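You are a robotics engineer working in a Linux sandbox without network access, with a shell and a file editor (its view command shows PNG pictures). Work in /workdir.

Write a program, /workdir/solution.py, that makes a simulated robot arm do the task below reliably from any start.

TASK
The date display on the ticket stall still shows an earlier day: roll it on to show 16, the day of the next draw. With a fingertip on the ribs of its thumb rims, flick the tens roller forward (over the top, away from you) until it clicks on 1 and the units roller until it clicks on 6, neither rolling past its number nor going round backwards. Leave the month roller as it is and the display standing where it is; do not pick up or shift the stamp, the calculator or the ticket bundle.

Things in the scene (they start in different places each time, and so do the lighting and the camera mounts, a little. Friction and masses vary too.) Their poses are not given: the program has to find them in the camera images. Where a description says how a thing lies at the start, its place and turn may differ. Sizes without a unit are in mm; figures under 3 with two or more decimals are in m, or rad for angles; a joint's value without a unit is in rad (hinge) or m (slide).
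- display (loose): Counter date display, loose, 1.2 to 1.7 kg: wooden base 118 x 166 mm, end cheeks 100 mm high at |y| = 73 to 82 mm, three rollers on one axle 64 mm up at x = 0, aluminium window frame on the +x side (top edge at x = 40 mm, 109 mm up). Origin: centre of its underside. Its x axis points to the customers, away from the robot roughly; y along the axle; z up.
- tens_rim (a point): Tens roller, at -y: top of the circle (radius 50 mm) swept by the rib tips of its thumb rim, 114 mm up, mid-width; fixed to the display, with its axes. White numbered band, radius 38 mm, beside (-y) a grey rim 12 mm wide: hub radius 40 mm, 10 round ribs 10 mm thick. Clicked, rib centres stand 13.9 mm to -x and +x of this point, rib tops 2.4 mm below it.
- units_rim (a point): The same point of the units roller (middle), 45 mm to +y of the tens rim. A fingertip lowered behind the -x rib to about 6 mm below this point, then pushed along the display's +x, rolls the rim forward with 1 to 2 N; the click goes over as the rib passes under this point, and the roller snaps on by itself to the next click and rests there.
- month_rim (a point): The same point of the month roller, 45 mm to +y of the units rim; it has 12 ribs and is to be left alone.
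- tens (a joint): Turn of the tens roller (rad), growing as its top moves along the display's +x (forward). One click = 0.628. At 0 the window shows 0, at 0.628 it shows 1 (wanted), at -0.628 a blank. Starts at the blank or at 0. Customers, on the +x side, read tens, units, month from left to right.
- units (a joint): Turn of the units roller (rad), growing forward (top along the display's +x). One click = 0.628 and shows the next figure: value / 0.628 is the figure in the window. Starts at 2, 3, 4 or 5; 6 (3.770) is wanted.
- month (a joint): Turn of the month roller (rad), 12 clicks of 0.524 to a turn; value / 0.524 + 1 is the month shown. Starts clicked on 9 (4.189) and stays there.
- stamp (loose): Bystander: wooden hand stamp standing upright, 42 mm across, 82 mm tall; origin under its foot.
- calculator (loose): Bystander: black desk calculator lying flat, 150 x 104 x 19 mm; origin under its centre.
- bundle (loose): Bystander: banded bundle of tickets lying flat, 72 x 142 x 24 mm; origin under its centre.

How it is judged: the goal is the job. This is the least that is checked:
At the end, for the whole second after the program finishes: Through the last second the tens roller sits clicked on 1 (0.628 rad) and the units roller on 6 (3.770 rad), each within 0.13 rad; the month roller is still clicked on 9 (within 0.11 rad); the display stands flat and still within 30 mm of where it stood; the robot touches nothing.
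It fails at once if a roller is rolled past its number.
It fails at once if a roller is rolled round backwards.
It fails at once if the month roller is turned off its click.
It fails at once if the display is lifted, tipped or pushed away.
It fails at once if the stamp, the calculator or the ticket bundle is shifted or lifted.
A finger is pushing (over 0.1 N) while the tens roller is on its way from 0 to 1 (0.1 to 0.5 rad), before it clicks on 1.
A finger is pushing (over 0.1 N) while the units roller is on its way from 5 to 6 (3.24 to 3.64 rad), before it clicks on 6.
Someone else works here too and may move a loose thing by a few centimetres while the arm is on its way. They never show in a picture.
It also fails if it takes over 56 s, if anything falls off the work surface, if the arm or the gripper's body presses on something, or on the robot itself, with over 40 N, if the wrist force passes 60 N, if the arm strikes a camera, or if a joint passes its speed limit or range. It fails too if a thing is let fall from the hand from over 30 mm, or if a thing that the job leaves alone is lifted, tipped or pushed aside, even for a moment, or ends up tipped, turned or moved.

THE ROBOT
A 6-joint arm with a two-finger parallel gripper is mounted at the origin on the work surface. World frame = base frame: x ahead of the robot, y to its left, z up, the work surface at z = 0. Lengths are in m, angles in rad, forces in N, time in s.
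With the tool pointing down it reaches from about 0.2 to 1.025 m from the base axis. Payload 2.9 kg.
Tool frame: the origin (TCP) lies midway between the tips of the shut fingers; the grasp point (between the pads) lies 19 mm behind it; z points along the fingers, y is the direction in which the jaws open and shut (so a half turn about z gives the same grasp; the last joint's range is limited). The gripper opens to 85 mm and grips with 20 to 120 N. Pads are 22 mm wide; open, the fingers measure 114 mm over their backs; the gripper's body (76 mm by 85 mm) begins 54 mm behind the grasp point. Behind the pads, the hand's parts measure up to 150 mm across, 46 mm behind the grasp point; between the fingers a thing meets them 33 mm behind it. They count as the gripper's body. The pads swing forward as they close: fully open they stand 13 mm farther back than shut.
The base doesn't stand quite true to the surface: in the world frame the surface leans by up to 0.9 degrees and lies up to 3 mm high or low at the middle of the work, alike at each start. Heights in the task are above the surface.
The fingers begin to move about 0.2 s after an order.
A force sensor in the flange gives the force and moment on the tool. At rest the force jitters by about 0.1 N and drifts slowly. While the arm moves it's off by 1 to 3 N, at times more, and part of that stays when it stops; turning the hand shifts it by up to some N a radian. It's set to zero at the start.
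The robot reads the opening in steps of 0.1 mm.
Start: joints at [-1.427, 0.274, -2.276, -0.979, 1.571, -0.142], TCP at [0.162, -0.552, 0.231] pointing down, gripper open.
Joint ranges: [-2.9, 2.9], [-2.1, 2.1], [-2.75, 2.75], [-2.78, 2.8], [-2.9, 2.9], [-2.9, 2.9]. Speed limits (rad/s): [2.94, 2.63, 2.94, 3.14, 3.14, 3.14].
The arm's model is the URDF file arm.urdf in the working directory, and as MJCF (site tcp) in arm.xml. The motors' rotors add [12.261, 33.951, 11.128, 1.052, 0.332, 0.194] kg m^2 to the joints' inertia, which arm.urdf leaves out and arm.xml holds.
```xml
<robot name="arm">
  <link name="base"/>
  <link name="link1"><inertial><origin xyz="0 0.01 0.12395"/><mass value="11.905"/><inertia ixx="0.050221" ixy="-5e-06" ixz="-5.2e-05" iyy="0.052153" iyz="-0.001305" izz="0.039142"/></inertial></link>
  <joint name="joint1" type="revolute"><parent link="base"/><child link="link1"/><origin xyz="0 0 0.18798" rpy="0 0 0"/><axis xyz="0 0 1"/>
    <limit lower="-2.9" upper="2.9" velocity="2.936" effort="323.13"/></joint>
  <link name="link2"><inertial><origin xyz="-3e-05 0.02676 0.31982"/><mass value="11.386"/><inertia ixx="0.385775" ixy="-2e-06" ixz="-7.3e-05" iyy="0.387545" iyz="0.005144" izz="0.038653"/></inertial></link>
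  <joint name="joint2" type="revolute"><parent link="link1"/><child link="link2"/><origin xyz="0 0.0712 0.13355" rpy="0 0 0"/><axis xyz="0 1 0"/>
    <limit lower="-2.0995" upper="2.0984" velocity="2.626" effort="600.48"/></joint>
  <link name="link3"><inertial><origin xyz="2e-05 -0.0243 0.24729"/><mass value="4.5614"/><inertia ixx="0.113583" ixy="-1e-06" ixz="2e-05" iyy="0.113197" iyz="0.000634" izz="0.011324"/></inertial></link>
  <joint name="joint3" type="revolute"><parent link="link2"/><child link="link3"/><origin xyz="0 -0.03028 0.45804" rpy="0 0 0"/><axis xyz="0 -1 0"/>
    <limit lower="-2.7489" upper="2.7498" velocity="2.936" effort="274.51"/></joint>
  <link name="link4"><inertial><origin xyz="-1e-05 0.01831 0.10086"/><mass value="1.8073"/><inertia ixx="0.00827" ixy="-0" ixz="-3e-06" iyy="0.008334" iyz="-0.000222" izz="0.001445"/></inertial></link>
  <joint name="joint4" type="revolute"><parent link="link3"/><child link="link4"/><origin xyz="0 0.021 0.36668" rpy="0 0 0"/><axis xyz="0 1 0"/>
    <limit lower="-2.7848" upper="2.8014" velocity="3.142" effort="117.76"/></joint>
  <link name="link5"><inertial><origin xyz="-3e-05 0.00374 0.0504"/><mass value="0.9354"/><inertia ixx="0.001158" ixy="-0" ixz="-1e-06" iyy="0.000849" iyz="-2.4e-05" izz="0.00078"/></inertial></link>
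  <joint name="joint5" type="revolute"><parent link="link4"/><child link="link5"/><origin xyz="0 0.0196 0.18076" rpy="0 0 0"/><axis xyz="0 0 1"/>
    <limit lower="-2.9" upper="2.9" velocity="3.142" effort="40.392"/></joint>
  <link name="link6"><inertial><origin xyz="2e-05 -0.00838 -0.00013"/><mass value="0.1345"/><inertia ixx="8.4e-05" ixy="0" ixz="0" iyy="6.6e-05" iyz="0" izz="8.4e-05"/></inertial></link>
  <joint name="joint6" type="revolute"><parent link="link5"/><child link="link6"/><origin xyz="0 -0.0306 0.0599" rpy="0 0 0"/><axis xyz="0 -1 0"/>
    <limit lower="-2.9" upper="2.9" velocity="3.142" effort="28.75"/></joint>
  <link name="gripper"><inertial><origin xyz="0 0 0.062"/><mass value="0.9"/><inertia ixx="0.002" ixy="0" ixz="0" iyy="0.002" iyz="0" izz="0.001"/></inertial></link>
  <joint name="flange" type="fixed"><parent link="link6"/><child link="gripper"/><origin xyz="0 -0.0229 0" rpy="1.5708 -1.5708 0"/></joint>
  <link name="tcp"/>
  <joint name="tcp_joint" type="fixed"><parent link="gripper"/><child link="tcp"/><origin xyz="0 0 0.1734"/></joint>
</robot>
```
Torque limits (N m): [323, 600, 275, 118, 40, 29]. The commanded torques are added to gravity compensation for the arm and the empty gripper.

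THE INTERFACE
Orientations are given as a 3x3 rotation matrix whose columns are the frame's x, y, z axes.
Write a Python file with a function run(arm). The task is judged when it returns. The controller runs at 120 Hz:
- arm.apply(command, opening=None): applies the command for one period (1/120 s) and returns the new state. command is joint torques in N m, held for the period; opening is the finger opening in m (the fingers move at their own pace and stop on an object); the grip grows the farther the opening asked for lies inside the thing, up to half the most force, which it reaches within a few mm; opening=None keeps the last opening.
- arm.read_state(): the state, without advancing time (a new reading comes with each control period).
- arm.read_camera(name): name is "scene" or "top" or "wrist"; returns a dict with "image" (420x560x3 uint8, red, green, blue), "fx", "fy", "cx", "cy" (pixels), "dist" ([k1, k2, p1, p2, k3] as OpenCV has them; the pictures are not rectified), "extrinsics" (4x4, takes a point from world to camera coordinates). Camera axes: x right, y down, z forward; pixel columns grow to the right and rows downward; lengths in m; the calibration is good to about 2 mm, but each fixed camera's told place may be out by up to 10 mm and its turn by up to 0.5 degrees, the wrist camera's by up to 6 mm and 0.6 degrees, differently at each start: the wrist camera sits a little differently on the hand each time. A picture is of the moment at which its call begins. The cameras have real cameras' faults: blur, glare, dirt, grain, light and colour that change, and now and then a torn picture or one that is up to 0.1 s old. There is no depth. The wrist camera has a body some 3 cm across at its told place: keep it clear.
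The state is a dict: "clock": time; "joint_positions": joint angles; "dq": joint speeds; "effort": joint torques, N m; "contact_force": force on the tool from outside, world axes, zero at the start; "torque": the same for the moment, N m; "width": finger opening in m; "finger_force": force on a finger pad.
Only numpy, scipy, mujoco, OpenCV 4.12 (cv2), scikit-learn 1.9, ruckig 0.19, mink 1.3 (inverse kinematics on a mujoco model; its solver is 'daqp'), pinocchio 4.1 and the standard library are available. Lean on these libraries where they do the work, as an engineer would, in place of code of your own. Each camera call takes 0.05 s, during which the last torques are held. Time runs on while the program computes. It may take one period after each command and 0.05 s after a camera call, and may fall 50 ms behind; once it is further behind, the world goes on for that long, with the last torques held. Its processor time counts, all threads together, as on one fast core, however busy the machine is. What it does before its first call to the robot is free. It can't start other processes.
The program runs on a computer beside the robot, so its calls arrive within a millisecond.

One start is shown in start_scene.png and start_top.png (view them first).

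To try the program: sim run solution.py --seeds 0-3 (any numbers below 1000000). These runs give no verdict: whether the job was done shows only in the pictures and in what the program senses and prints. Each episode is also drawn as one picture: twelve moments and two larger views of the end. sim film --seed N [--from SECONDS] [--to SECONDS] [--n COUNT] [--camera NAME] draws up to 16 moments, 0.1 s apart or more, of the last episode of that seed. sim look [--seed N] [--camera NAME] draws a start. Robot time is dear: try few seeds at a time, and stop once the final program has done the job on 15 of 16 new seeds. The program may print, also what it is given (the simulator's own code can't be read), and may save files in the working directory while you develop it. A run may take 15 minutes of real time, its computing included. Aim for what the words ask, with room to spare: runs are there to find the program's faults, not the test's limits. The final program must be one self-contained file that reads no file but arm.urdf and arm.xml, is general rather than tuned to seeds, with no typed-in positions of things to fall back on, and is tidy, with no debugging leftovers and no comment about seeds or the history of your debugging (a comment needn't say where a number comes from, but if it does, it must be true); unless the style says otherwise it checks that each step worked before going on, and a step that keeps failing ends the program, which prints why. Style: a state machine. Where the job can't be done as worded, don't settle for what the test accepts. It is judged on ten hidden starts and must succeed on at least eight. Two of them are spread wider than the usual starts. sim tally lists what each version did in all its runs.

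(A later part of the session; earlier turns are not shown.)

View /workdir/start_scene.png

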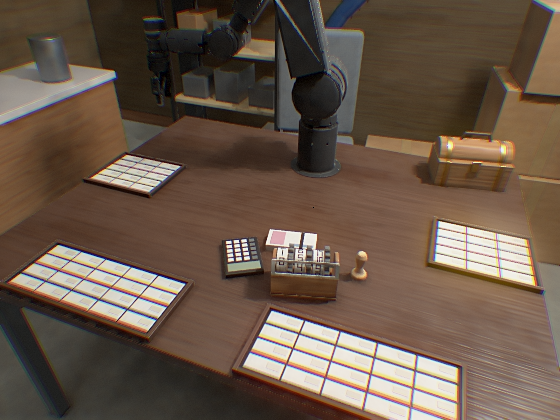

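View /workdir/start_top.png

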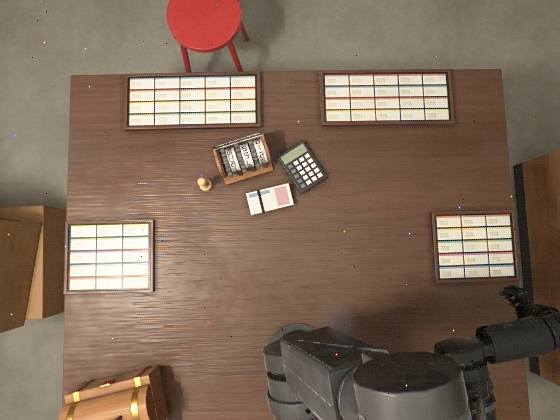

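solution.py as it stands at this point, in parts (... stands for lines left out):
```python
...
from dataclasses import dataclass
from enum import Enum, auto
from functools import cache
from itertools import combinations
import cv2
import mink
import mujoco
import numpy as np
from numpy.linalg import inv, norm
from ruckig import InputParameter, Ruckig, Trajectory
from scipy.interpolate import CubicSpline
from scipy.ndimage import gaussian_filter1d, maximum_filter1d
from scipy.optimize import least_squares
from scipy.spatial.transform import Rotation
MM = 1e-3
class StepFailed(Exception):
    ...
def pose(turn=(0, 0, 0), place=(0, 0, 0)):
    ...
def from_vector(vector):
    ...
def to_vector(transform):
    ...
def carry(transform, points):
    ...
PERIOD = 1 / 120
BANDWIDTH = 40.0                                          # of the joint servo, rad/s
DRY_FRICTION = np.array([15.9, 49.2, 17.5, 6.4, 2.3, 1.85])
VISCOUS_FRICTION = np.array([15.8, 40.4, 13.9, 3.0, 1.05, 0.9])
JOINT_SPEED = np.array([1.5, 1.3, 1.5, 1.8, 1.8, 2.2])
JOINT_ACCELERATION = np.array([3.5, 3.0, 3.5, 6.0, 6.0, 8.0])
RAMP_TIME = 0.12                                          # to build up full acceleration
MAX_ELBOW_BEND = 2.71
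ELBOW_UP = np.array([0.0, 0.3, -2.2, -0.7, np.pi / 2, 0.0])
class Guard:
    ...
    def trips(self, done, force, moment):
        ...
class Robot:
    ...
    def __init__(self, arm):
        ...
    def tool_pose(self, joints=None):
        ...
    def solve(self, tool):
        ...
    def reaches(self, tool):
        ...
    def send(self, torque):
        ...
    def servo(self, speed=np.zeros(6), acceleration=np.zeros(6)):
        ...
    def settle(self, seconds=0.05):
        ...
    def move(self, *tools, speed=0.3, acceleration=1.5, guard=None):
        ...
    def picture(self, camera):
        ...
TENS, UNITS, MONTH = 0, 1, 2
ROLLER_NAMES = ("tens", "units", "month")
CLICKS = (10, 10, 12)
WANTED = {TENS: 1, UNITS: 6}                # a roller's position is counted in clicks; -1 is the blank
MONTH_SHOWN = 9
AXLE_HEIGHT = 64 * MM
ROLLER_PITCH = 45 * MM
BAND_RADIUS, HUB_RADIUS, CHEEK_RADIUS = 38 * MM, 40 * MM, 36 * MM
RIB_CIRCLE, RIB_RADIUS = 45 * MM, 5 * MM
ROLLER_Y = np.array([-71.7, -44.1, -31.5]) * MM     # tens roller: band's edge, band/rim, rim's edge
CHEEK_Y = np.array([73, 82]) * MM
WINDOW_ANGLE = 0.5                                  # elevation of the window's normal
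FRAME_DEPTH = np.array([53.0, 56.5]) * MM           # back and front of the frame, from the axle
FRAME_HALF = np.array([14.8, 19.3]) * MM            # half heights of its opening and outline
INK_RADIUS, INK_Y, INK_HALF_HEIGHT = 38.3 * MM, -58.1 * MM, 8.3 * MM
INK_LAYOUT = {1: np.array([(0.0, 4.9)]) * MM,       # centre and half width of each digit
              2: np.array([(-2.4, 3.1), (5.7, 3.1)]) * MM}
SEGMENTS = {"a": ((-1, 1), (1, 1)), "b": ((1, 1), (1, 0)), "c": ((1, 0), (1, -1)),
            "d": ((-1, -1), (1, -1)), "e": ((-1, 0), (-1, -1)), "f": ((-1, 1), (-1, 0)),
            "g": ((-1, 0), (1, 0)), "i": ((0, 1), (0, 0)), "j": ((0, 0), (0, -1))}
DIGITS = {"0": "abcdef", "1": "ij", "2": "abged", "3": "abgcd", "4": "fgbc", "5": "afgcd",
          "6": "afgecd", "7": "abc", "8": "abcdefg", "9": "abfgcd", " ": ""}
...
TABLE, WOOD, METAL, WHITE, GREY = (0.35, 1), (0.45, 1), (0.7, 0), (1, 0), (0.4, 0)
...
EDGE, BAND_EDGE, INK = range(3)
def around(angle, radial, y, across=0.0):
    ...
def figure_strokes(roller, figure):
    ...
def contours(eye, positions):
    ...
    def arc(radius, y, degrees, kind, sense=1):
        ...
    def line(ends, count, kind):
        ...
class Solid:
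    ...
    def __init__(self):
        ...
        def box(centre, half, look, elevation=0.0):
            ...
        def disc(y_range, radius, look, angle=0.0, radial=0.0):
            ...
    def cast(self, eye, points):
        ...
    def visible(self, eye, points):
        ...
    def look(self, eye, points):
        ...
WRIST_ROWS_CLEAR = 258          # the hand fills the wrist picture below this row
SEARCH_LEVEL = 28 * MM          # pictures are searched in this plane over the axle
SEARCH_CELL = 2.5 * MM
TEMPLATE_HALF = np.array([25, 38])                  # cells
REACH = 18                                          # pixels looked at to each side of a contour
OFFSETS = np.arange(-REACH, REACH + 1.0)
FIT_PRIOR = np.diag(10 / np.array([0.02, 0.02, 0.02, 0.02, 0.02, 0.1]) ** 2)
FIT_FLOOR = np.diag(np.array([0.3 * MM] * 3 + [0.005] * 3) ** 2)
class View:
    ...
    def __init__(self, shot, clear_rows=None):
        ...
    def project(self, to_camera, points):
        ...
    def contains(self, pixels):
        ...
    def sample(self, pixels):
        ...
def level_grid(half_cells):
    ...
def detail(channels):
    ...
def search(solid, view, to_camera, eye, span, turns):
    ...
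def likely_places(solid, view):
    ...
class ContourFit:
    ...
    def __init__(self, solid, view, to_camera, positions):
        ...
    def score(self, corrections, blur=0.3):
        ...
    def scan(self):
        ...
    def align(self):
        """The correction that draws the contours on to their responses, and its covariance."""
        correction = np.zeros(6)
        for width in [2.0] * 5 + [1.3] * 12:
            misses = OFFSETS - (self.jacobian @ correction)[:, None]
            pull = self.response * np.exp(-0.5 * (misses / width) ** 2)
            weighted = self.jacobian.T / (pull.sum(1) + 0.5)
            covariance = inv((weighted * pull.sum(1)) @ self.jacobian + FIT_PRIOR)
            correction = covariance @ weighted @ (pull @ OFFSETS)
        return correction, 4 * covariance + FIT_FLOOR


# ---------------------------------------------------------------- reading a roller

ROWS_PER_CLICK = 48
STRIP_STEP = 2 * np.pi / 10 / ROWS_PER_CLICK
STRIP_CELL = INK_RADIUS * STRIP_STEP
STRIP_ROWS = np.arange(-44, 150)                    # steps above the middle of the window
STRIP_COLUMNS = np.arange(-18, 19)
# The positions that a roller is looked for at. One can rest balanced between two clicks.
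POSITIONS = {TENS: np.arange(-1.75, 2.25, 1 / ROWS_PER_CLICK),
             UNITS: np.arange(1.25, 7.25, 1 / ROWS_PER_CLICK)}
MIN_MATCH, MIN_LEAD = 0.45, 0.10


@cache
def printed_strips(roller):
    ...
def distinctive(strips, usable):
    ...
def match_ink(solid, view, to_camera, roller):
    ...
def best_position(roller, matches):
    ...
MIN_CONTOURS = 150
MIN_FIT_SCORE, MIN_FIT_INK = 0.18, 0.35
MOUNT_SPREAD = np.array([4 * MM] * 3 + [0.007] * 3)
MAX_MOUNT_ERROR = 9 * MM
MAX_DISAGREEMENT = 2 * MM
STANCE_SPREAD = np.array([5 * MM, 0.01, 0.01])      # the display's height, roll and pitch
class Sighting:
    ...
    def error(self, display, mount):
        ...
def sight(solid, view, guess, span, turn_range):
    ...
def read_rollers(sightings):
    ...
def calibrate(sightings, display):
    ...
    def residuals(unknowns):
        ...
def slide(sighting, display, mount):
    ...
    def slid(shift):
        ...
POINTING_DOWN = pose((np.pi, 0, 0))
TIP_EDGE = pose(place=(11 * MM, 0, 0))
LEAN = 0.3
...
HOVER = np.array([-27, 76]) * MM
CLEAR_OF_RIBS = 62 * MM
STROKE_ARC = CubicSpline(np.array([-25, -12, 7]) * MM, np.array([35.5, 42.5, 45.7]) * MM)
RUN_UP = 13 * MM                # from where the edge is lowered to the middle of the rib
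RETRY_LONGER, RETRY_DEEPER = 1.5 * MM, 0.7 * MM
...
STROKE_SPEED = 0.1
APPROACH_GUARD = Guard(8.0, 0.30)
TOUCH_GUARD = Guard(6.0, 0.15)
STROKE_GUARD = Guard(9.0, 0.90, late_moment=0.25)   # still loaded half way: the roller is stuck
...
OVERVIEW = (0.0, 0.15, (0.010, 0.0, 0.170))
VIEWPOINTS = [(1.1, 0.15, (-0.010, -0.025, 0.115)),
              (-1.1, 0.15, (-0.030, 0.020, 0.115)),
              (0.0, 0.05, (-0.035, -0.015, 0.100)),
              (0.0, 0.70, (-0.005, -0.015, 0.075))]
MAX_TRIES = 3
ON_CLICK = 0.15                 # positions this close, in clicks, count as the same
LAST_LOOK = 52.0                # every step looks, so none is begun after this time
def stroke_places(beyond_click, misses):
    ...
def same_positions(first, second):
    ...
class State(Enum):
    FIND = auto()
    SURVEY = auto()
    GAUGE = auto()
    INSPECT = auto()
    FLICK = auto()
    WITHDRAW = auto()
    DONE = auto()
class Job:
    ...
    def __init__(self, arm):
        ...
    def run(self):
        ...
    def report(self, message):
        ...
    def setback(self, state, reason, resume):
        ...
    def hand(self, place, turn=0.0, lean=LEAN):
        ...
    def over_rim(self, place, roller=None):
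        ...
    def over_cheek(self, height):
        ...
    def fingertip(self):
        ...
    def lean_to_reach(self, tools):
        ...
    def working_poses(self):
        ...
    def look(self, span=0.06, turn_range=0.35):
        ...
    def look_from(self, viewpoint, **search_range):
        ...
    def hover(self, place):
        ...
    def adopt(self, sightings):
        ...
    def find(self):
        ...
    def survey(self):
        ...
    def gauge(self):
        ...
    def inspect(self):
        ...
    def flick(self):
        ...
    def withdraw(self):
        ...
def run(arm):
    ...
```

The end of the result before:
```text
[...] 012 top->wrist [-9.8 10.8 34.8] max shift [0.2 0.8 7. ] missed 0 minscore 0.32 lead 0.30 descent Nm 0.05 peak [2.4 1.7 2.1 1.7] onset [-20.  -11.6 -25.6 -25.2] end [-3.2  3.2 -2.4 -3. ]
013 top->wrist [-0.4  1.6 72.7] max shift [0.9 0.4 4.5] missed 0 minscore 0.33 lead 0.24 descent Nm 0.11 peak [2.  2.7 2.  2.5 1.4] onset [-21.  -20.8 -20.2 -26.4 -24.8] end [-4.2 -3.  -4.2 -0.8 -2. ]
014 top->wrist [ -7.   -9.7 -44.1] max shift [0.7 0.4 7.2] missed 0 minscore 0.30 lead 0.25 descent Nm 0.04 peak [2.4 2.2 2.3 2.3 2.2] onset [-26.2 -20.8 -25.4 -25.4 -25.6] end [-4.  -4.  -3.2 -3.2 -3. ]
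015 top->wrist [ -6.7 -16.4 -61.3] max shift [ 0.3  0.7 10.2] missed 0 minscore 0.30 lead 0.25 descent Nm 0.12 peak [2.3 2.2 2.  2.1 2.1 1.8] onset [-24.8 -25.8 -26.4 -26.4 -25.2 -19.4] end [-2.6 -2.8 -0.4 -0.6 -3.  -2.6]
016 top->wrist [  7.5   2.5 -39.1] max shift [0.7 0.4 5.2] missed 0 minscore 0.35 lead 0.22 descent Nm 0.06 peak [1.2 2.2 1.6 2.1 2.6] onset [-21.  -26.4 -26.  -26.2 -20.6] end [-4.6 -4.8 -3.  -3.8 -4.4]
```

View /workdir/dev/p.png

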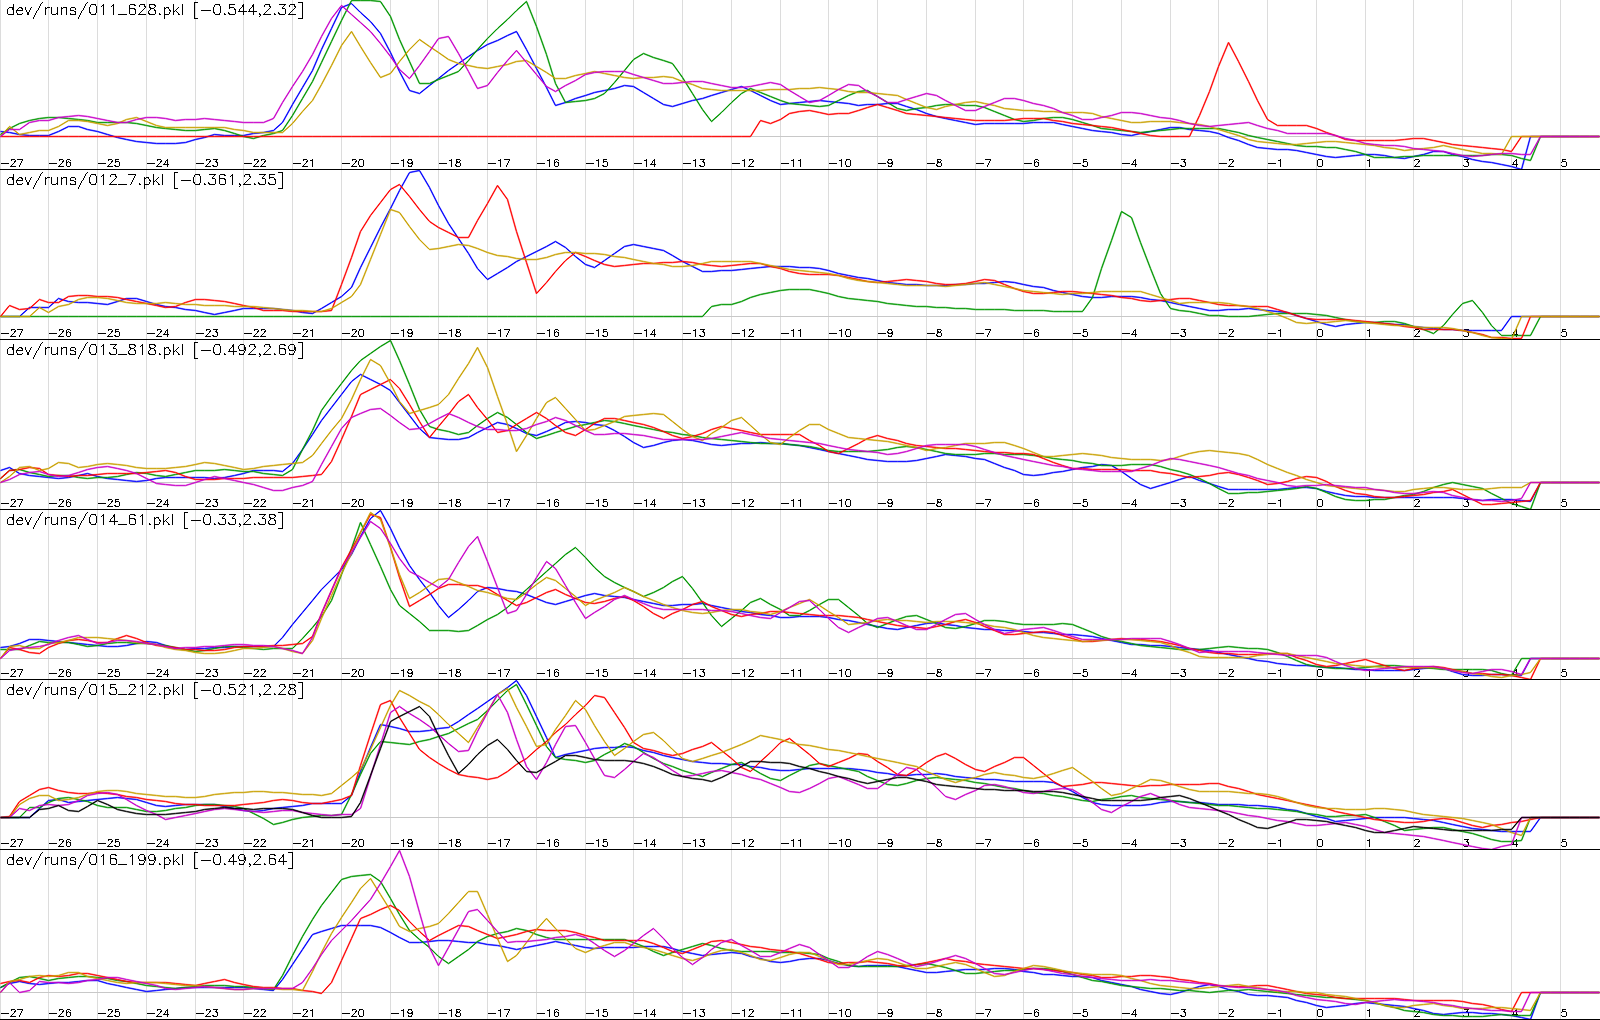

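```bash
cd /workdir; sed -i 's/np.arange(-1.75, 2.25, 1/np.arange(-2.25, 2.25, 1/; s/np.arange(1.25, 7.25, 1/np.arange(0.75, 7.25, 1/' solution.py
cat > dev/fault.py <<'E'

_lp=likely_places
def likely_places(*a): return _lp(*a)[::-1]
_g=Job.gauge; _i=Job.inspect; _n=[0]
def _gauge(self):
    self.display=self.display@pose((0,0,.2),(.03,-.025,0)); return _g(self)
def _insp(self):
    _n[0]+=1
    if _n[0]==1: self.display=self.display@pose((0,0,-.2),(-.02,.04,0))
    if _n[0]==2: self.display=self.display@pose((0,0,.1),(.04,0,0))
    if _n[0]==3: self.display=self.display@pose((0,0,.0),(-.04,0,0))
    return _i(self)
Job.gauge=_gauge; Job.inspect=_insp
E
cat solution.py dev/hook.py dev/fault.py > dev/e.py; sim run dev/e.py --seeds 29; cat solution.py; awk 'length>104' solution.py
```

```text
seed 29: ran (33.48 s, 3.23 s of it while the program computed)
  peaks (forces smoothed over 0.04 s; joint_speed as a share of its limit): {'wrist_N': 3.57, 'joint_speed': 0.7}
  printed:
      9.7 s  the middle of the axle is at [ 0.448 -0.01   0.062]
     10.9 s  the display has moved by 40 mm
     14.7 s  touched the cheek -1.0 mm from where it was seen
     15.6 s  the display has moved by 46 mm
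     16.5 s  tens at 0.00, units at 3.00
     19.6 s  the display has moved by 40 mm
     20.4 s  tens at 1.00, units at 3.00
     24.1 s  the display has moved by 41 mm
     24.9 s  tens at 1.00, units at 4.00
     28.0 s  tens at 1.00, units at 5.00
     31.1 s  tens at 1.00, units at 6.00
     32.2 s  done: the display shows 16
    dev/runs/017_886.pkl mount [-0.1  4.1 -0.9 -0.4  1.2  0.8] disp [ 448.4  -10.8   62.5  -11.3   -8.1 -385.9]
seed 29 drawn, picture: /workdir/pics/film_21_29.png
1 run
"""Roll the ticket stall's date display on to 16.

A state machine:
  FIND      find the display roughly in a fixed camera's picture
  SURVEY    fit a model to wrist pictures from several sides, which gives both the
            display's pose and the error in the wrist camera's mount
  GAUGE     touch an end cheek to learn the fingertip's true height over the axle
  INSPECT   look again: follow the display if it was moved, and read the rollers
  FLICK     roll one roller on by one click, then INSPECT again
  WITHDRAW  lift the hand clear

The display's frame has the axes given in the task, but its origin is the middle of the axle.
"""
from dataclasses import dataclass
from enum import Enum, auto
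from functools import cache
from itertools import combinations

import cv2
import mink
import mujoco
import numpy as np
from numpy.linalg import inv, norm
from ruckig import InputParameter, Ruckig, Trajectory
from scipy.interpolate import CubicSpline
from scipy.ndimage import gaussian_filter1d, maximum_filter1d
from scipy.optimize import least_squares
from scipy.spatial.transform import Rotation

MM = 1e-3


class StepFailed(Exception):
    """A step cannot be done; the message says why."""


# ---------------------------------------------------------------- rigid transforms

def pose(turn=(0, 0, 0), place=(0, 0, 0)):
    """4x4 transform from a rotation vector and a translation."""
    transform = np.eye(4)
    transform[:3, :3] = Rotation.from_rotvec(turn).as_matrix()
    transform[:3, 3] = place
    return transform


def from_vector(vector):
    return pose(vector[3:], vector[:3])


def to_vector(transform):
    return np.r_[transform[:3, 3], Rotation.from_matrix(transform[:3, :3]).as_rotvec()]


def carry(transform, points):
    return np.asarray(points) @ transform[:3, :3].T + transform[:3, 3]


# ---------------------------------------------------------------- the arm

PERIOD = 1 / 120
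BANDWIDTH = 40.0                                          # of the joint servo, rad/s
DRY_FRICTION = np.array([15.9, 49.2, 17.5, 6.4, 2.3, 1.85])
VISCOUS_FRICTION = np.array([15.8, 40.4, 13.9, 3.0, 1.05, 0.9])
JOINT_SPEED = np.array([1.5, 1.3, 1.5, 1.8, 1.8, 2.2])
JOINT_ACCELERATION = np.array([3.5, 3.0, 3.5, 6.0, 6.0, 8.0])
RAMP_TIME = 0.12                                          # to build up full acceleration
MAX_ELBOW_BEND = 2.71
ELBOW_UP = np.array([0.0, 0.3, -2.2, -0.7, np.pi / 2, 0.0])


@dataclass(frozen=True)
class Guard:
    """Changes in the load on the tool that stop a move. The moment is the quieter signal."""
    force: float
    moment: float
    late_moment: float = np.inf             # a tighter limit for the second half of the move

    def trips(self, done, force, moment):
        return force > self.force or moment > self.moment or (done > 0.5 and moment > self.late_moment)


class Robot:
    """Joint servo and point-to-point moves, with the fingers kept shut."""

    def __init__(self, arm):
        self.arm = arm
        self.model = mujoco.MjModel.from_xml_path("arm.xml")
        self.data = mujoco.MjData(self.model)
        self.configuration = mink.Configuration(self.model)
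        self.ik_task = mink.FrameTask("tcp", "site", 1.0, 0.3, lm_damping=0.5)
        self.ik_limits = [mink.ConfigurationLimit(self.model)]
        self.state = arm.read_state()
        self.target = self.state["joint_positions"].copy()
        self.integral = np.zeros(6)
        self.wrench = np.zeros((2, 3))          # force and moment on the tool, smoothed

    def tool_pose(self, joints=None):
        self.configuration.update(self.state["joint_positions"] if joints is None else joints)
        return self.configuration.get_transform_frame_to_world("tcp", "site").as_matrix()

    def solve(self, tool):
        """Joint angles that give a tool pose, or None if it is out of reach."""
        joints = self.target
        if norm(self.tool_pose(joints)[:3, 3] - tool[:3, 3]) > 0.2:
            joints = np.r_[np.arctan2(tool[1, 3], tool[0, 3]), ELBOW_UP[1:]]
        self.configuration.update(joints)
        self.ik_task.set_target(mink.SE3.from_matrix(tool))
        for _ in range(50):
            if norm(self.ik_task.compute_error(self.configuration)) < 5e-5:
                return self.configuration.q.copy()
            step = mink.solve_ik(self.configuration, [self.ik_task], 1.0, "daqp",
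                                 damping=1e-6, limits=self.ik_limits)
            self.configuration.integrate_inplace(step, 1.0)
        return None

    def reaches(self, tool):
        """Whether the pose can be reached with some bend of the elbow to spare."""
        joints = self.solve(tool)
        return joints is not None and abs(joints[2]) < MAX_ELBOW_BEND

    def send(self, torque):
        self.state = self.arm.apply(torque, 0.0)
        self.wrench += 0.4 * ([self.state["contact_force"], self.state["torque"]] - self.wrench)

    def servo(self, speed=np.zeros(6), acceleration=np.zeros(6)):
        """One period of computed-torque control towards self.target."""
        error = self.target - self.state["joint_positions"]
        self.integral = 0.97 * self.integral + PERIOD * error
        wanted = (acceleration + 1.8 * BANDWIDTH * (speed - self.state["dq"])
                  + BANDWIDTH ** 2 * (error + BANDWIDTH / 5 * self.integral))
        self.data.qpos[:] = self.state["joint_positions"]
        mujoco.mj_forward(self.model, self.data)
        torque = np.zeros(6)
        mujoco.mj_mulM(self.model, self.data, torque, wanted)
        self.send(torque + DRY_FRICTION * np.tanh(speed / 0.002) + VISCOUS_FRICTION * speed)

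    def settle(self, seconds=0.05):
        """Hold still, then leave the arm to its joints' friction while the program computes."""
        for _ in range(round(seconds / PERIOD)):
            self.servo()
        self.send(np.zeros(6))

    def move(self, *tools, speed=0.3, acceleration=1.5, guard=None):
        """Move smoothly through tool poses, and return True on arriving at the last.

        If a guard is given and trips on the way, stop at once and return False.
        """
        knots = [self.target] + [self.solve(tool) for tool in tools]
        if any(joints is None for joints in knots):
            raise StepFailed(f"the hand cannot reach {np.round(tools[-1][:3, 3], 3)}")
        places = [self.tool_pose(joints)[:3, 3] for joints in knots]
        lengths = np.r_[0, np.cumsum(norm(np.diff(places, axis=0), axis=1) + 1e-6)]
        path = CubicSpline(lengths / lengths[-1], knots)
        travel = np.r_[abs(path(np.linspace(0, 1, 9), 1)).max(0) + 1e-6, lengths[-1]]
        request, profile = InputParameter(1), Trajectory(1)
        request.current_position, request.target_position = [0.0], [1.0]
        request.max_velocity = [min(np.r_[JOINT_SPEED, speed] / travel)]
        request.max_acceleration = [min(np.r_[JOINT_ACCELERATION, acceleration] / travel)]
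        request.max_jerk = [request.max_acceleration[0] / RAMP_TIME]
        Ruckig(1).calculate(request, profile)

        wrench_before = self.wrench.copy()
        for time in np.arange(0.0, profile.duration + PERIOD, PERIOD):
            (done,), (rate,), (gain,) = profile.at_time(min(time, profile.duration))
            self.target = path(done)
            self.servo(path(done, 1) * rate, path(done, 1) * gain + path(done, 2) * rate ** 2)
            if guard and guard.trips(done, *norm(self.wrench - wrench_before, axis=1)):
                self.target = self.state["joint_positions"].copy()
                self.settle()
                return False
        self.settle()
        return True

    def picture(self, camera):
        """Take a picture, after standing still for longer than a picture can be old."""
        self.settle(0.08)
        shot = self.arm.read_camera(camera)
        self.state = self.arm.read_state()
        return View(shot, WRIST_ROWS_CLEAR if camera == "wrist" else None)


# ---------------------------------------------------------------- the display's shape

TENS, UNITS, MONTH = 0, 1, 2
ROLLER_NAMES = ("tens", "units", "month")
CLICKS = (10, 10, 12)
WANTED = {TENS: 1, UNITS: 6}                # a roller's position is counted in clicks; -1 is the blank
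MONTH_SHOWN = 9

AXLE_HEIGHT = 64 * MM
ROLLER_PITCH = 45 * MM
BAND_RADIUS, HUB_RADIUS, CHEEK_RADIUS = 38 * MM, 40 * MM, 36 * MM
RIB_CIRCLE, RIB_RADIUS = 45 * MM, 5 * MM
ROLLER_Y = np.array([-71.7, -44.1, -31.5]) * MM     # tens roller: band's edge, band/rim, rim's edge
CHEEK_Y = np.array([73, 82]) * MM
WINDOW_ANGLE = 0.5                                  # elevation of the window's normal
FRAME_DEPTH = np.array([53.0, 56.5]) * MM           # back and front of the frame, from the axle
FRAME_HALF = np.array([14.8, 19.3]) * MM            # half heights of its opening and outline

INK_RADIUS, INK_Y, INK_HALF_HEIGHT = 38.3 * MM, -58.1 * MM, 8.3 * MM
INK_LAYOUT = {1: np.array([(0.0, 4.9)]) * MM,       # centre and half width of each digit
              2: np.array([(-2.4, 3.1), (5.7, 3.1)]) * MM}
SEGMENTS = {"a": ((-1, 1), (1, 1)), "b": ((1, 1), (1, 0)), "c": ((1, 0), (1, -1)),
            "d": ((-1, -1), (1, -1)), "e": ((-1, 0), (-1, -1)), "f": ((-1, 1), (-1, 0)),
            "g": ((-1, 0), (1, 0)), "i": ((0, 1), (0, 0)), "j": ((0, 0), (0, -1))}
DIGITS = {"0": "abcdef", "1": "ij", "2": "abged", "3": "abgcd", "4": "fgbc", "5": "afgcd",
          "6": "afgecd", "7": "abc", "8": "abcdefg", "9": "abfgcd", " ": ""}

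# How a material looks: (brightness, warmth of colour).
TABLE, WOOD, METAL, WHITE, GREY = (0.35, 1), (0.45, 1), (0.7, 0), (1, 0), (0.4, 0)
# Kinds of contour: any edge, the edge of a white band, the middle of an ink stroke.
EDGE, BAND_EDGE, INK = range(3)


def around(angle, radial, y, across=0.0):
    """Points about the axle. The angle rises from +x towards +z; across is along the tangent."""
    angle, radial, y, across = np.broadcast_arrays(angle, radial, y, across)
    cos, sin = np.cos(angle), np.sin(angle)
    return np.stack([radial * cos - across * sin, y, radial * sin + across * cos], -1)


def figure_strokes(roller, figure):
    """The strokes of one figure, each a pair of (y, across) ends about the figure's middle."""
    text = ("0123 "[figure % 5], str(figure % 10), str((figure - 1) % 12 + 1))[roller]
    return [np.array(SEGMENTS[name]) * (half_width, INK_HALF_HEIGHT) + (centre, 0)
            for digit, (centre, half_width) in zip(text, INK_LAYOUT[len(text)])
            for name in DIGITS[digit]]


def contours(eye, positions):
    """Points, tangents and kinds of the contours that may show from the eye.

    Ink is included only for the rollers whose positions are given.
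    """
    parts = []

    def arc(radius, y, degrees, kind, sense=1):
        angles = np.radians(degrees)
        parts.append((around(angles, radius, y), around(angles, 0.0, 0.0, sense), kind))

    def line(ends, count, kind):
        span = ends[1] - ends[0]
        points = ends[0] + np.outer(np.arange(1, count + 1) / (count + 1), span)
        parts.append((points, np.tile(span / norm(span), (count, 1)), kind))

    horizon = np.arctan2(eye[2], eye[0]) + np.arccos(BAND_RADIUS / np.hypot(eye[0], eye[2]))
    upper_side = np.arange(10, 150, 6)
    for roller, clicks in enumerate(CLICKS):
        band_y, joint_y, rim_y = ROLLER_Y + roller * ROLLER_PITCH
        between_ribs = np.add.outer(90 + np.arange(-2, 2) * 360 / clicks, [-4, 0, 4]).ravel()
        arc(BAND_RADIUS, band_y, upper_side, BAND_EDGE)
        if eye[1] < joint_y:
            arc(BAND_RADIUS, joint_y, upper_side, BAND_EDGE, -1)
        else:
            arc(HUB_RADIUS, joint_y, between_ribs, BAND_EDGE, -1)
        arc(HUB_RADIUS, rim_y, between_ribs, EDGE)
        line(around(horizon - 0.02, BAND_RADIUS, [band_y, joint_y]), 5, EDGE)
    for y in np.r_[CHEEK_Y, -CHEEK_Y]:
        arc(CHEEK_RADIUS, y, np.arange(64, 150, 6), EDGE)
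        line(around(WINDOW_ANGLE, FRAME_DEPTH[1], y, [-FRAME_HALF[0], FRAME_HALF[0]]), 7, EDGE)
    (back, front), (opening, outline) = FRAME_DEPTH, FRAME_HALF
    for depth, across in ((back, outline), (front, outline), (front, opening),
                          (back, -opening), (front, -opening), (front, -outline)):
        line(around(WINDOW_ANGLE, depth, [-CHEEK_Y[0], CHEEK_Y[0]], across), 22, EDGE)
    for roller, position in positions.items():
        for figure in range(round(position) - 1, round(position) + 4):
            angle = WINDOW_ANGLE + (figure - position) * 2 * np.pi / CLICKS[roller]
            for stroke in figure_strokes(roller, figure):
                y = INK_Y + roller * ROLLER_PITCH + stroke[:, 0]
                line(around(angle, INK_RADIUS, y, stroke[:, 1]), 3, INK)
    points, tangents, kinds = zip(*parts)
    return np.vstack(points), np.vstack(tangents), np.repeat(kinds, [len(p) for p in points])


class Solid:
    """The display as MuJoCo primitives, for casting rays at."""

    def __init__(self):
        spec, looks = mujoco.MjSpec(), []

        def box(centre, half, look, elevation=0.0):
            spec.worldbody.add_geom(type=mujoco.mjtGeom.mjGEOM_BOX, pos=centre, size=half,
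                                    quat=[np.cos(elevation / 2), 0, -np.sin(elevation / 2), 0])
            looks.append(look)

        def disc(y_range, radius, look, angle=0.0, radial=0.0):
            spec.worldbody.add_geom(type=mujoco.mjtGeom.mjGEOM_CYLINDER, quat=[1, 1, 0, 0],
                                    pos=around(angle, radial, y_range.mean()),
                                    size=[radius, np.ptp(y_range) / 2, 0])
            looks.append(look)

        box([0, 0, 6 * MM - AXLE_HEIGHT], [59 * MM, 83 * MM, 6 * MM], WOOD)
        box([56 * MM, 0, -26 * MM], [2 * MM, CHEEK_Y[1], 37 * MM], WOOD)
        cheek_half = np.ptp(CHEEK_Y) / 2
        frame, frame_half = FRAME_DEPTH.mean(), np.ptp(FRAME_DEPTH) / 2
        for side in (-1, 1):
            y = side * CHEEK_Y.mean()
            disc(side * CHEEK_Y, CHEEK_RADIUS, WOOD)
            box([10 * MM, y, -AXLE_HEIGHT / 2], [46 * MM, cheek_half, AXLE_HEIGHT / 2], WOOD)
            box(around(WINDOW_ANGLE, 40 * MM, y), [13 * MM, cheek_half, 18 * MM], WOOD, WINDOW_ANGLE)
< truncated lines 320-594 >
... key=lambda scan: scan[0])
    for _ in range(2):
        fit = ContourFit(solid, view, to_camera, positions)
        if fit.count < MIN_CONTOURS:
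            return None
        correction, covariance = fit.align()
        to_camera = to_camera @ from_vector(correction)
        matches = {roller: match_ink(solid, view, to_camera, roller) for roller in WANTED}
        for roller in WANTED:
            if (position := best_position(roller, matches[roller])) is not None:
                positions[roller] = position
    score = fit.score(correction)
    if score < MIN_FIT_SCORE or min(match.max() for match in matches.values()) < MIN_FIT_INK:
        return None
    return Sighting(view.extrinsics, to_camera, np.linalg.cholesky(inv(covariance)).T, score, matches)


def read_rollers(sightings):
    """The tens and units positions by all the sightings together, or None if either is in doubt."""
    positions = [best_position(roller, [s.matches[roller] for s in sightings]) for roller in WANTED]
    return None if None in positions else np.array(positions)


def calibrate(sightings, display):
    """The display's pose and the camera mount's error that explain the sightings, if any do."""
    def residuals(unknowns):
        placed, mount = from_vector(unknowns[:6]), from_vector(unknowns[6:])
        stance = np.r_[placed[2, 3] - AXLE_HEIGHT, placed[:2, 2]]
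        return np.concatenate([s.whitener @ s.error(placed, mount) for s in sightings]
                              + [stance / STANCE_SPREAD, unknowns[6:] / MOUNT_SPREAD])

    unknowns = least_squares(residuals, np.r_[to_vector(display), np.zeros(6)], method="lm").x
    display, mount = from_vector(unknowns[:6]), from_vector(unknowns[6:])
    disagreement = max(norm(s.error(display, mount)[:3]) for s in sightings)
    if disagreement > MAX_DISAGREEMENT or abs(mount[:3, 3]).max() > MAX_MOUNT_ERROR:
        return None
    return display, mount


def slide(sighting, display, mount):
    """The display's pose shifted and turned on the surface to agree with a sighting."""
    def slid(shift):
        return display @ pose((0, 0, shift[2]), (shift[0], shift[1], 0))

    return slid(least_squares(lambda shift: sighting.whitener @ sighting.error(slid(shift), mount),
                              np.zeros(3), method="lm").x)


# ---------------------------------------------------------------- the job

# The hand leans forward, so that the front edge of the shut fingertips is their lowest line
# and the rib that follows the pushed one has room to rise behind it.
POINTING_DOWN = pose((np.pi, 0, 0))
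TIP_EDGE = pose(place=(11 * MM, 0, 0))
LEAN = 0.3

# Places of that edge in the display's (x, z). The stroke passes about 6 mm under the top of the
# rim on an arc that at first climbs faster than the rib does, so that friction cannot wedge it.
# It ends just short of the next click, which carries on a roller that is slow to snap.
HOVER = np.array([-27, 76]) * MM
CLEAR_OF_RIBS = 62 * MM
STROKE_ARC = CubicSpline(np.array([-25, -12, 7]) * MM, np.array([35.5, 42.5, 45.7]) * MM)
RUN_UP = 13 * MM                # from where the edge is lowered to the middle of the rib
RETRY_LONGER, RETRY_DEEPER = 1.5 * MM, 0.7 * MM
# Breaking out of a click can take as much force as sliding the display does. In a brisk
# stroke the display's inertia holds it for that moment.
STROKE_SPEED = 0.1

APPROACH_GUARD = Guard(8.0, 0.30)
TOUCH_GUARD = Guard(6.0, 0.15)
STROKE_GUARD = Guard(9.0, 0.90, late_moment=0.25)   # still loaded half way: the roller is stuck

# Wrist viewpoints: (turn of the hand from the display's x, lean, fingertip's place).
OVERVIEW = (0.0, 0.15, (0.010, 0.0, 0.170))
VIEWPOINTS = [(1.1, 0.15, (-0.010, -0.025, 0.115)),
              (-1.1, 0.15, (-0.030, 0.020, 0.115)),
              (0.0, 0.05, (-0.035, -0.015, 0.100)),
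              (0.0, 0.70, (-0.005, -0.015, 0.075))]
MAX_TRIES = 3
ON_CLICK = 0.15                 # positions this close, in clicks, count as the same
LAST_LOOK = 52.0                # every step looks, so none is begun after this time


def stroke_places(beyond_click, misses):
    """Start, middle and end of the stroke for a roller that rests some way beyond its click."""
    rib_x = RIB_CIRCLE * np.sin((np.clip(beyond_click, 0, 0.7) - 0.5) * 2 * np.pi / 10)
    x = np.linspace(rib_x - RUN_UP, STROKE_ARC.x[-1] + misses * RETRY_LONGER, 3)
    return np.c_[x, STROKE_ARC(x) - misses * RETRY_DEEPER]


def same_positions(first, second):
    return first is not None and second is not None and abs(first - second).max() < ON_CLICK


class State(Enum):
    FIND = auto()
    SURVEY = auto()
    GAUGE = auto()
    INSPECT = auto()
    FLICK = auto()
    WITHDRAW = auto()
    DONE = auto()


class Job:
    """Each state is a method that checks its own result and returns the next state."""

    def __init__(self, arm):
        self.solid = Solid()
        self.robot = Robot(arm)
        self.home = self.robot.tool_pose()
        self.display = None             # display to world
        self.mount = np.eye(4)          # told wrist camera frame to true one
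        self.tip_offset = 0.0           # height to add to a fingertip place, found by touch
        self.outward_lean = 0.0         # added to the hand's lean, away from the robot's base
        self.positions = None           # of the tens and units rollers, as last read
        self.expected = None            # what they should be now
        self.roller = TENS              # the roller being worked on
        self.strokes = 0                # made since a roller last moved on
        self.setbacks = dict.fromkeys(State, 0)

    def run(self):
        steps = {State.FIND: self.find, State.SURVEY: self.survey, State.GAUGE: self.gauge,
                 State.INSPECT: self.inspect, State.FLICK: self.flick, State.WITHDRAW: self.withdraw}
        state = State.FIND
        try:
            while state is not State.DONE:
                state = steps[state]()
            self.report("done: the display shows 16")
        except StepFailed as failure:
            self.report(f"stopped in {state.name}: {failure}")
            self.robot.settle()

    def report(self, message):
        print(f"{self.robot.state['clock']:5.1f} s  {message}")

    def setback(self, state, reason, resume):
        """Count a failed try of a state, and give up when there have been too many."""
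        self.setbacks[state] += 1
        if self.setbacks[state] > MAX_TRIES:
            raise StepFailed(f"{reason}, {self.setbacks[state]} times")
        self.report(f"{reason}; trying again")
        return resume

    # -- moves and looks

    def hand(self, place, turn=0.0, lean=LEAN):
        """The tool pose that puts the fingertips' front edge at a place in the display's frame."""
        edge = self.display @ pose((0, 0, turn), np.add(place, (0, 0, self.tip_offset)))
        sideways = np.cross((0, 0, 1), self.display[:3, 3])
        outwards = pose(self.outward_lean * edge[:3, :3].T @ sideways / norm(sideways))
        return edge @ outwards @ pose((0, lean, 0)) @ POINTING_DOWN @ inv(TIP_EDGE)

    def over_rim(self, place, roller=None):
        rim_y = ROLLER_Y[1:].mean() + (self.roller if roller is None else roller) * ROLLER_PITCH
        return self.hand((place[0], rim_y, place[1]))

    def over_cheek(self, height):
        return self.hand((0.0, -CHEEK_Y.mean() - 2 * MM, CHEEK_RADIUS + height))

    def fingertip(self):
        """Where the fingertips' front edge is in the display's frame."""
        return (inv(self.display) @ self.robot.tool_pose() @ TIP_EDGE)[:3, 3]

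    def lean_to_reach(self, tools):
        """Near the base, lean the hand outwards just enough to reach the poses given by tools()."""
        for self.outward_lean in (0.0, 0.1, 0.2, 0.3, 0.4):
            if all(map(self.robot.reaches, tools())):
                return

    def working_poses(self):
        """The poses in contact with the display that come nearest to the robot's base."""
        start = stroke_places(0.0, 0)[0]
        return [self.over_cheek(0.0)] + [self.over_rim(start, roller) for roller in WANTED]

    def look(self, span=0.06, turn_range=0.35):
        """Sight the display from where the hand is, with a second picture if the first is bad."""
        for _ in range(2):
            if self.robot.state["clock"] > LAST_LOOK:
                raise StepFailed("time has run out")
            view = self.robot.picture("wrist")
            sighting = sight(self.solid, view, self.mount @ view.extrinsics @ self.display,
                             span, turn_range)
            if sighting:
                return sighting
        return None

    def look_from(self, viewpoint, **search_range):
        turn, lean, place = viewpoint
        self.lean_to_reach(lambda: [self.hand(place, turn, lean)])
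        self.robot.move(self.hand(place, turn, lean), speed=0.8, acceleration=2.0)
        return self.look(**search_range)

    def hover(self, place):
        """Go to the tool pose place() and look, following the display until it lies as expected."""
        for _ in range(MAX_TRIES):
            self.lean_to_reach(self.working_poses)
            self.robot.move(place())
            sighting = self.look()
            if not sighting:
                break
            before, self.display = self.display, slide(sighting, self.display, self.mount)
            moved = to_vector(inv(before) @ self.display)
            if norm(moved[:2]) < 2.5 * MM and abs(moved[5]) < 0.03:
                return sighting
            self.report(f"the display has moved by {norm(moved[:2]) / MM:.0f} mm")
        return None

    def adopt(self, sightings):
        """Take the display's pose, the mount and a first reading from sightings, if they agree."""
        calibration = calibrate(sightings, self.display)
        if calibration:
            self.display, self.mount = calibration
            self.tip_offset, self.expected = 0.0, read_rollers(sightings)
            self.report(f"the middle of the axle is at {np.round(self.display[:3, 3], 3)}")
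        return calibration is not None

    # -- states

    def find(self):
        """Try the likeliest places in the top picture until the wrist camera confirms one."""
        self.robot.move(self.home, speed=0.8, acceleration=2.0)
        for self.display in likely_places(self.solid, self.robot.picture("top")):
            sighting = self.look_from(OVERVIEW, span=0.09, turn_range=0.5)
            if sighting:
                self.display = slide(sighting, self.display, self.mount)
                return State.SURVEY
        return self.setback(State.FIND, "the wrist camera does not see the display", State.FIND)

    def survey(self):
        """Go round the viewpoints until their newest pictures agree; at last, all but one will do."""
        newest = {}
        for viewpoint in 2 * VIEWPOINTS:
            sighting = self.look_from(viewpoint)
            if sighting:
                newest[viewpoint] = sighting
                self.display = slide(sighting, self.display, self.mount)
            if len(newest) == len(VIEWPOINTS) and self.adopt(newest.values()):
                return State.GAUGE
        if any(map(self.adopt, combinations(newest.values(), len(VIEWPOINTS) - 1))):
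            return State.GAUGE
        return self.setback(State.SURVEY, "the wrist pictures do not agree", State.FIND)

    def gauge(self):
        robot = self.robot
        if not self.hover(lambda: self.over_cheek(40 * MM)):
            return self.setback(State.GAUGE, "the display was lost from sight", State.FIND)
        touched = False
        if robot.move(self.over_cheek(5 * MM), speed=0.05, acceleration=0.3, guard=APPROACH_GUARD):
            robot.settle(0.1)
            touched = not robot.move(self.over_cheek(-6 * MM), speed=0.008, acceleration=0.1,
                                     guard=TOUCH_GUARD)
        offset = self.fingertip()[2] - CHEEK_RADIUS
        robot.move(self.over_cheek(40 * MM))
        if not touched or not -5 * MM < offset < 3 * MM:
            return self.setback(State.GAUGE, "the end cheek was not met where seen", State.SURVEY)
        self.tip_offset = offset
        self.report(f"touched the cheek {offset / MM:+.1f} mm from where it was seen")
        return State.INSPECT

    def inspect(self):
        """Read the rollers; a reading that is not the expected one must hold from other sides too."""
        sightings = [self.hover(lambda: self.over_rim(HOVER))]
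        if not sightings[0]:
            return self.setback(State.INSPECT, "the display was lost from sight", State.FIND)
        positions = read_rollers(sightings)
        if not same_positions(positions, self.expected):
            sightings += filter(None, [self.look_from(viewpoint) for viewpoint in VIEWPOINTS[2:]])
            positions = read_rollers(sightings)
            if positions is None or not self.hover(lambda: self.over_rim(HOVER)):
                return self.setback(State.INSPECT, "the rollers cannot be read", State.INSPECT)
        self.report(f"tens at {positions[TENS]:.2f}, units at {positions[UNITS]:.2f}")
        if not same_positions(positions, self.positions):
            self.strokes = 0
        self.positions = self.expected = positions

        for roller, wanted in WANTED.items():
            if positions[roller] > wanted + ON_CLICK:
                raise StepFailed(f"the {ROLLER_NAMES[roller]} roller is past its number")
        to_do = [roller for roller, wanted in WANTED.items() if positions[roller] < wanted - ON_CLICK]
        if not to_do:
            return State.WITHDRAW
        self.roller = to_do[0]
        if self.strokes >= MAX_TRIES:
            raise StepFailed(f"the {ROLLER_NAMES[self.roller]} roller does not click on")
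        return State.FLICK

    def flick(self):
        robot = self.robot
        last_click, beyond = divmod(self.positions[self.roller] + ON_CLICK, 1)
        start, *arc = stroke_places(beyond - ON_CLICK, self.strokes)
        robot.move(self.over_rim((start[0], HOVER[1])))
        done = (robot.move(self.over_rim(start), speed=0.07, acceleration=0.4, guard=APPROACH_GUARD)
                and robot.move(*map(self.over_rim, arc), speed=STROKE_SPEED, acceleration=2.0,
                               guard=STROKE_GUARD))
        lifted = self.over_rim((self.fingertip()[0] - 2 * MM, CLEAR_OF_RIBS))
        robot.move(lifted, speed=0.1, acceleration=0.8)
        if not done:
            return self.setback(State.FLICK, "the fingertip met too much force", State.INSPECT)
        self.strokes += 1
        self.expected = self.positions.copy()
        self.expected[self.roller] = last_click + 1
        return State.INSPECT

    def withdraw(self):
        self.robot.move(self.over_rim(HOVER + (0, 50 * MM)))
        self.robot.settle(0.2)
        return State.DONE


def run(arm):
    Job(arm).run()
        solid, view, view.extrinsics @ guess, eye - guess[:3, 3], 0.45, np.radians(np.arange(-75, 76, 7.5)))]
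```

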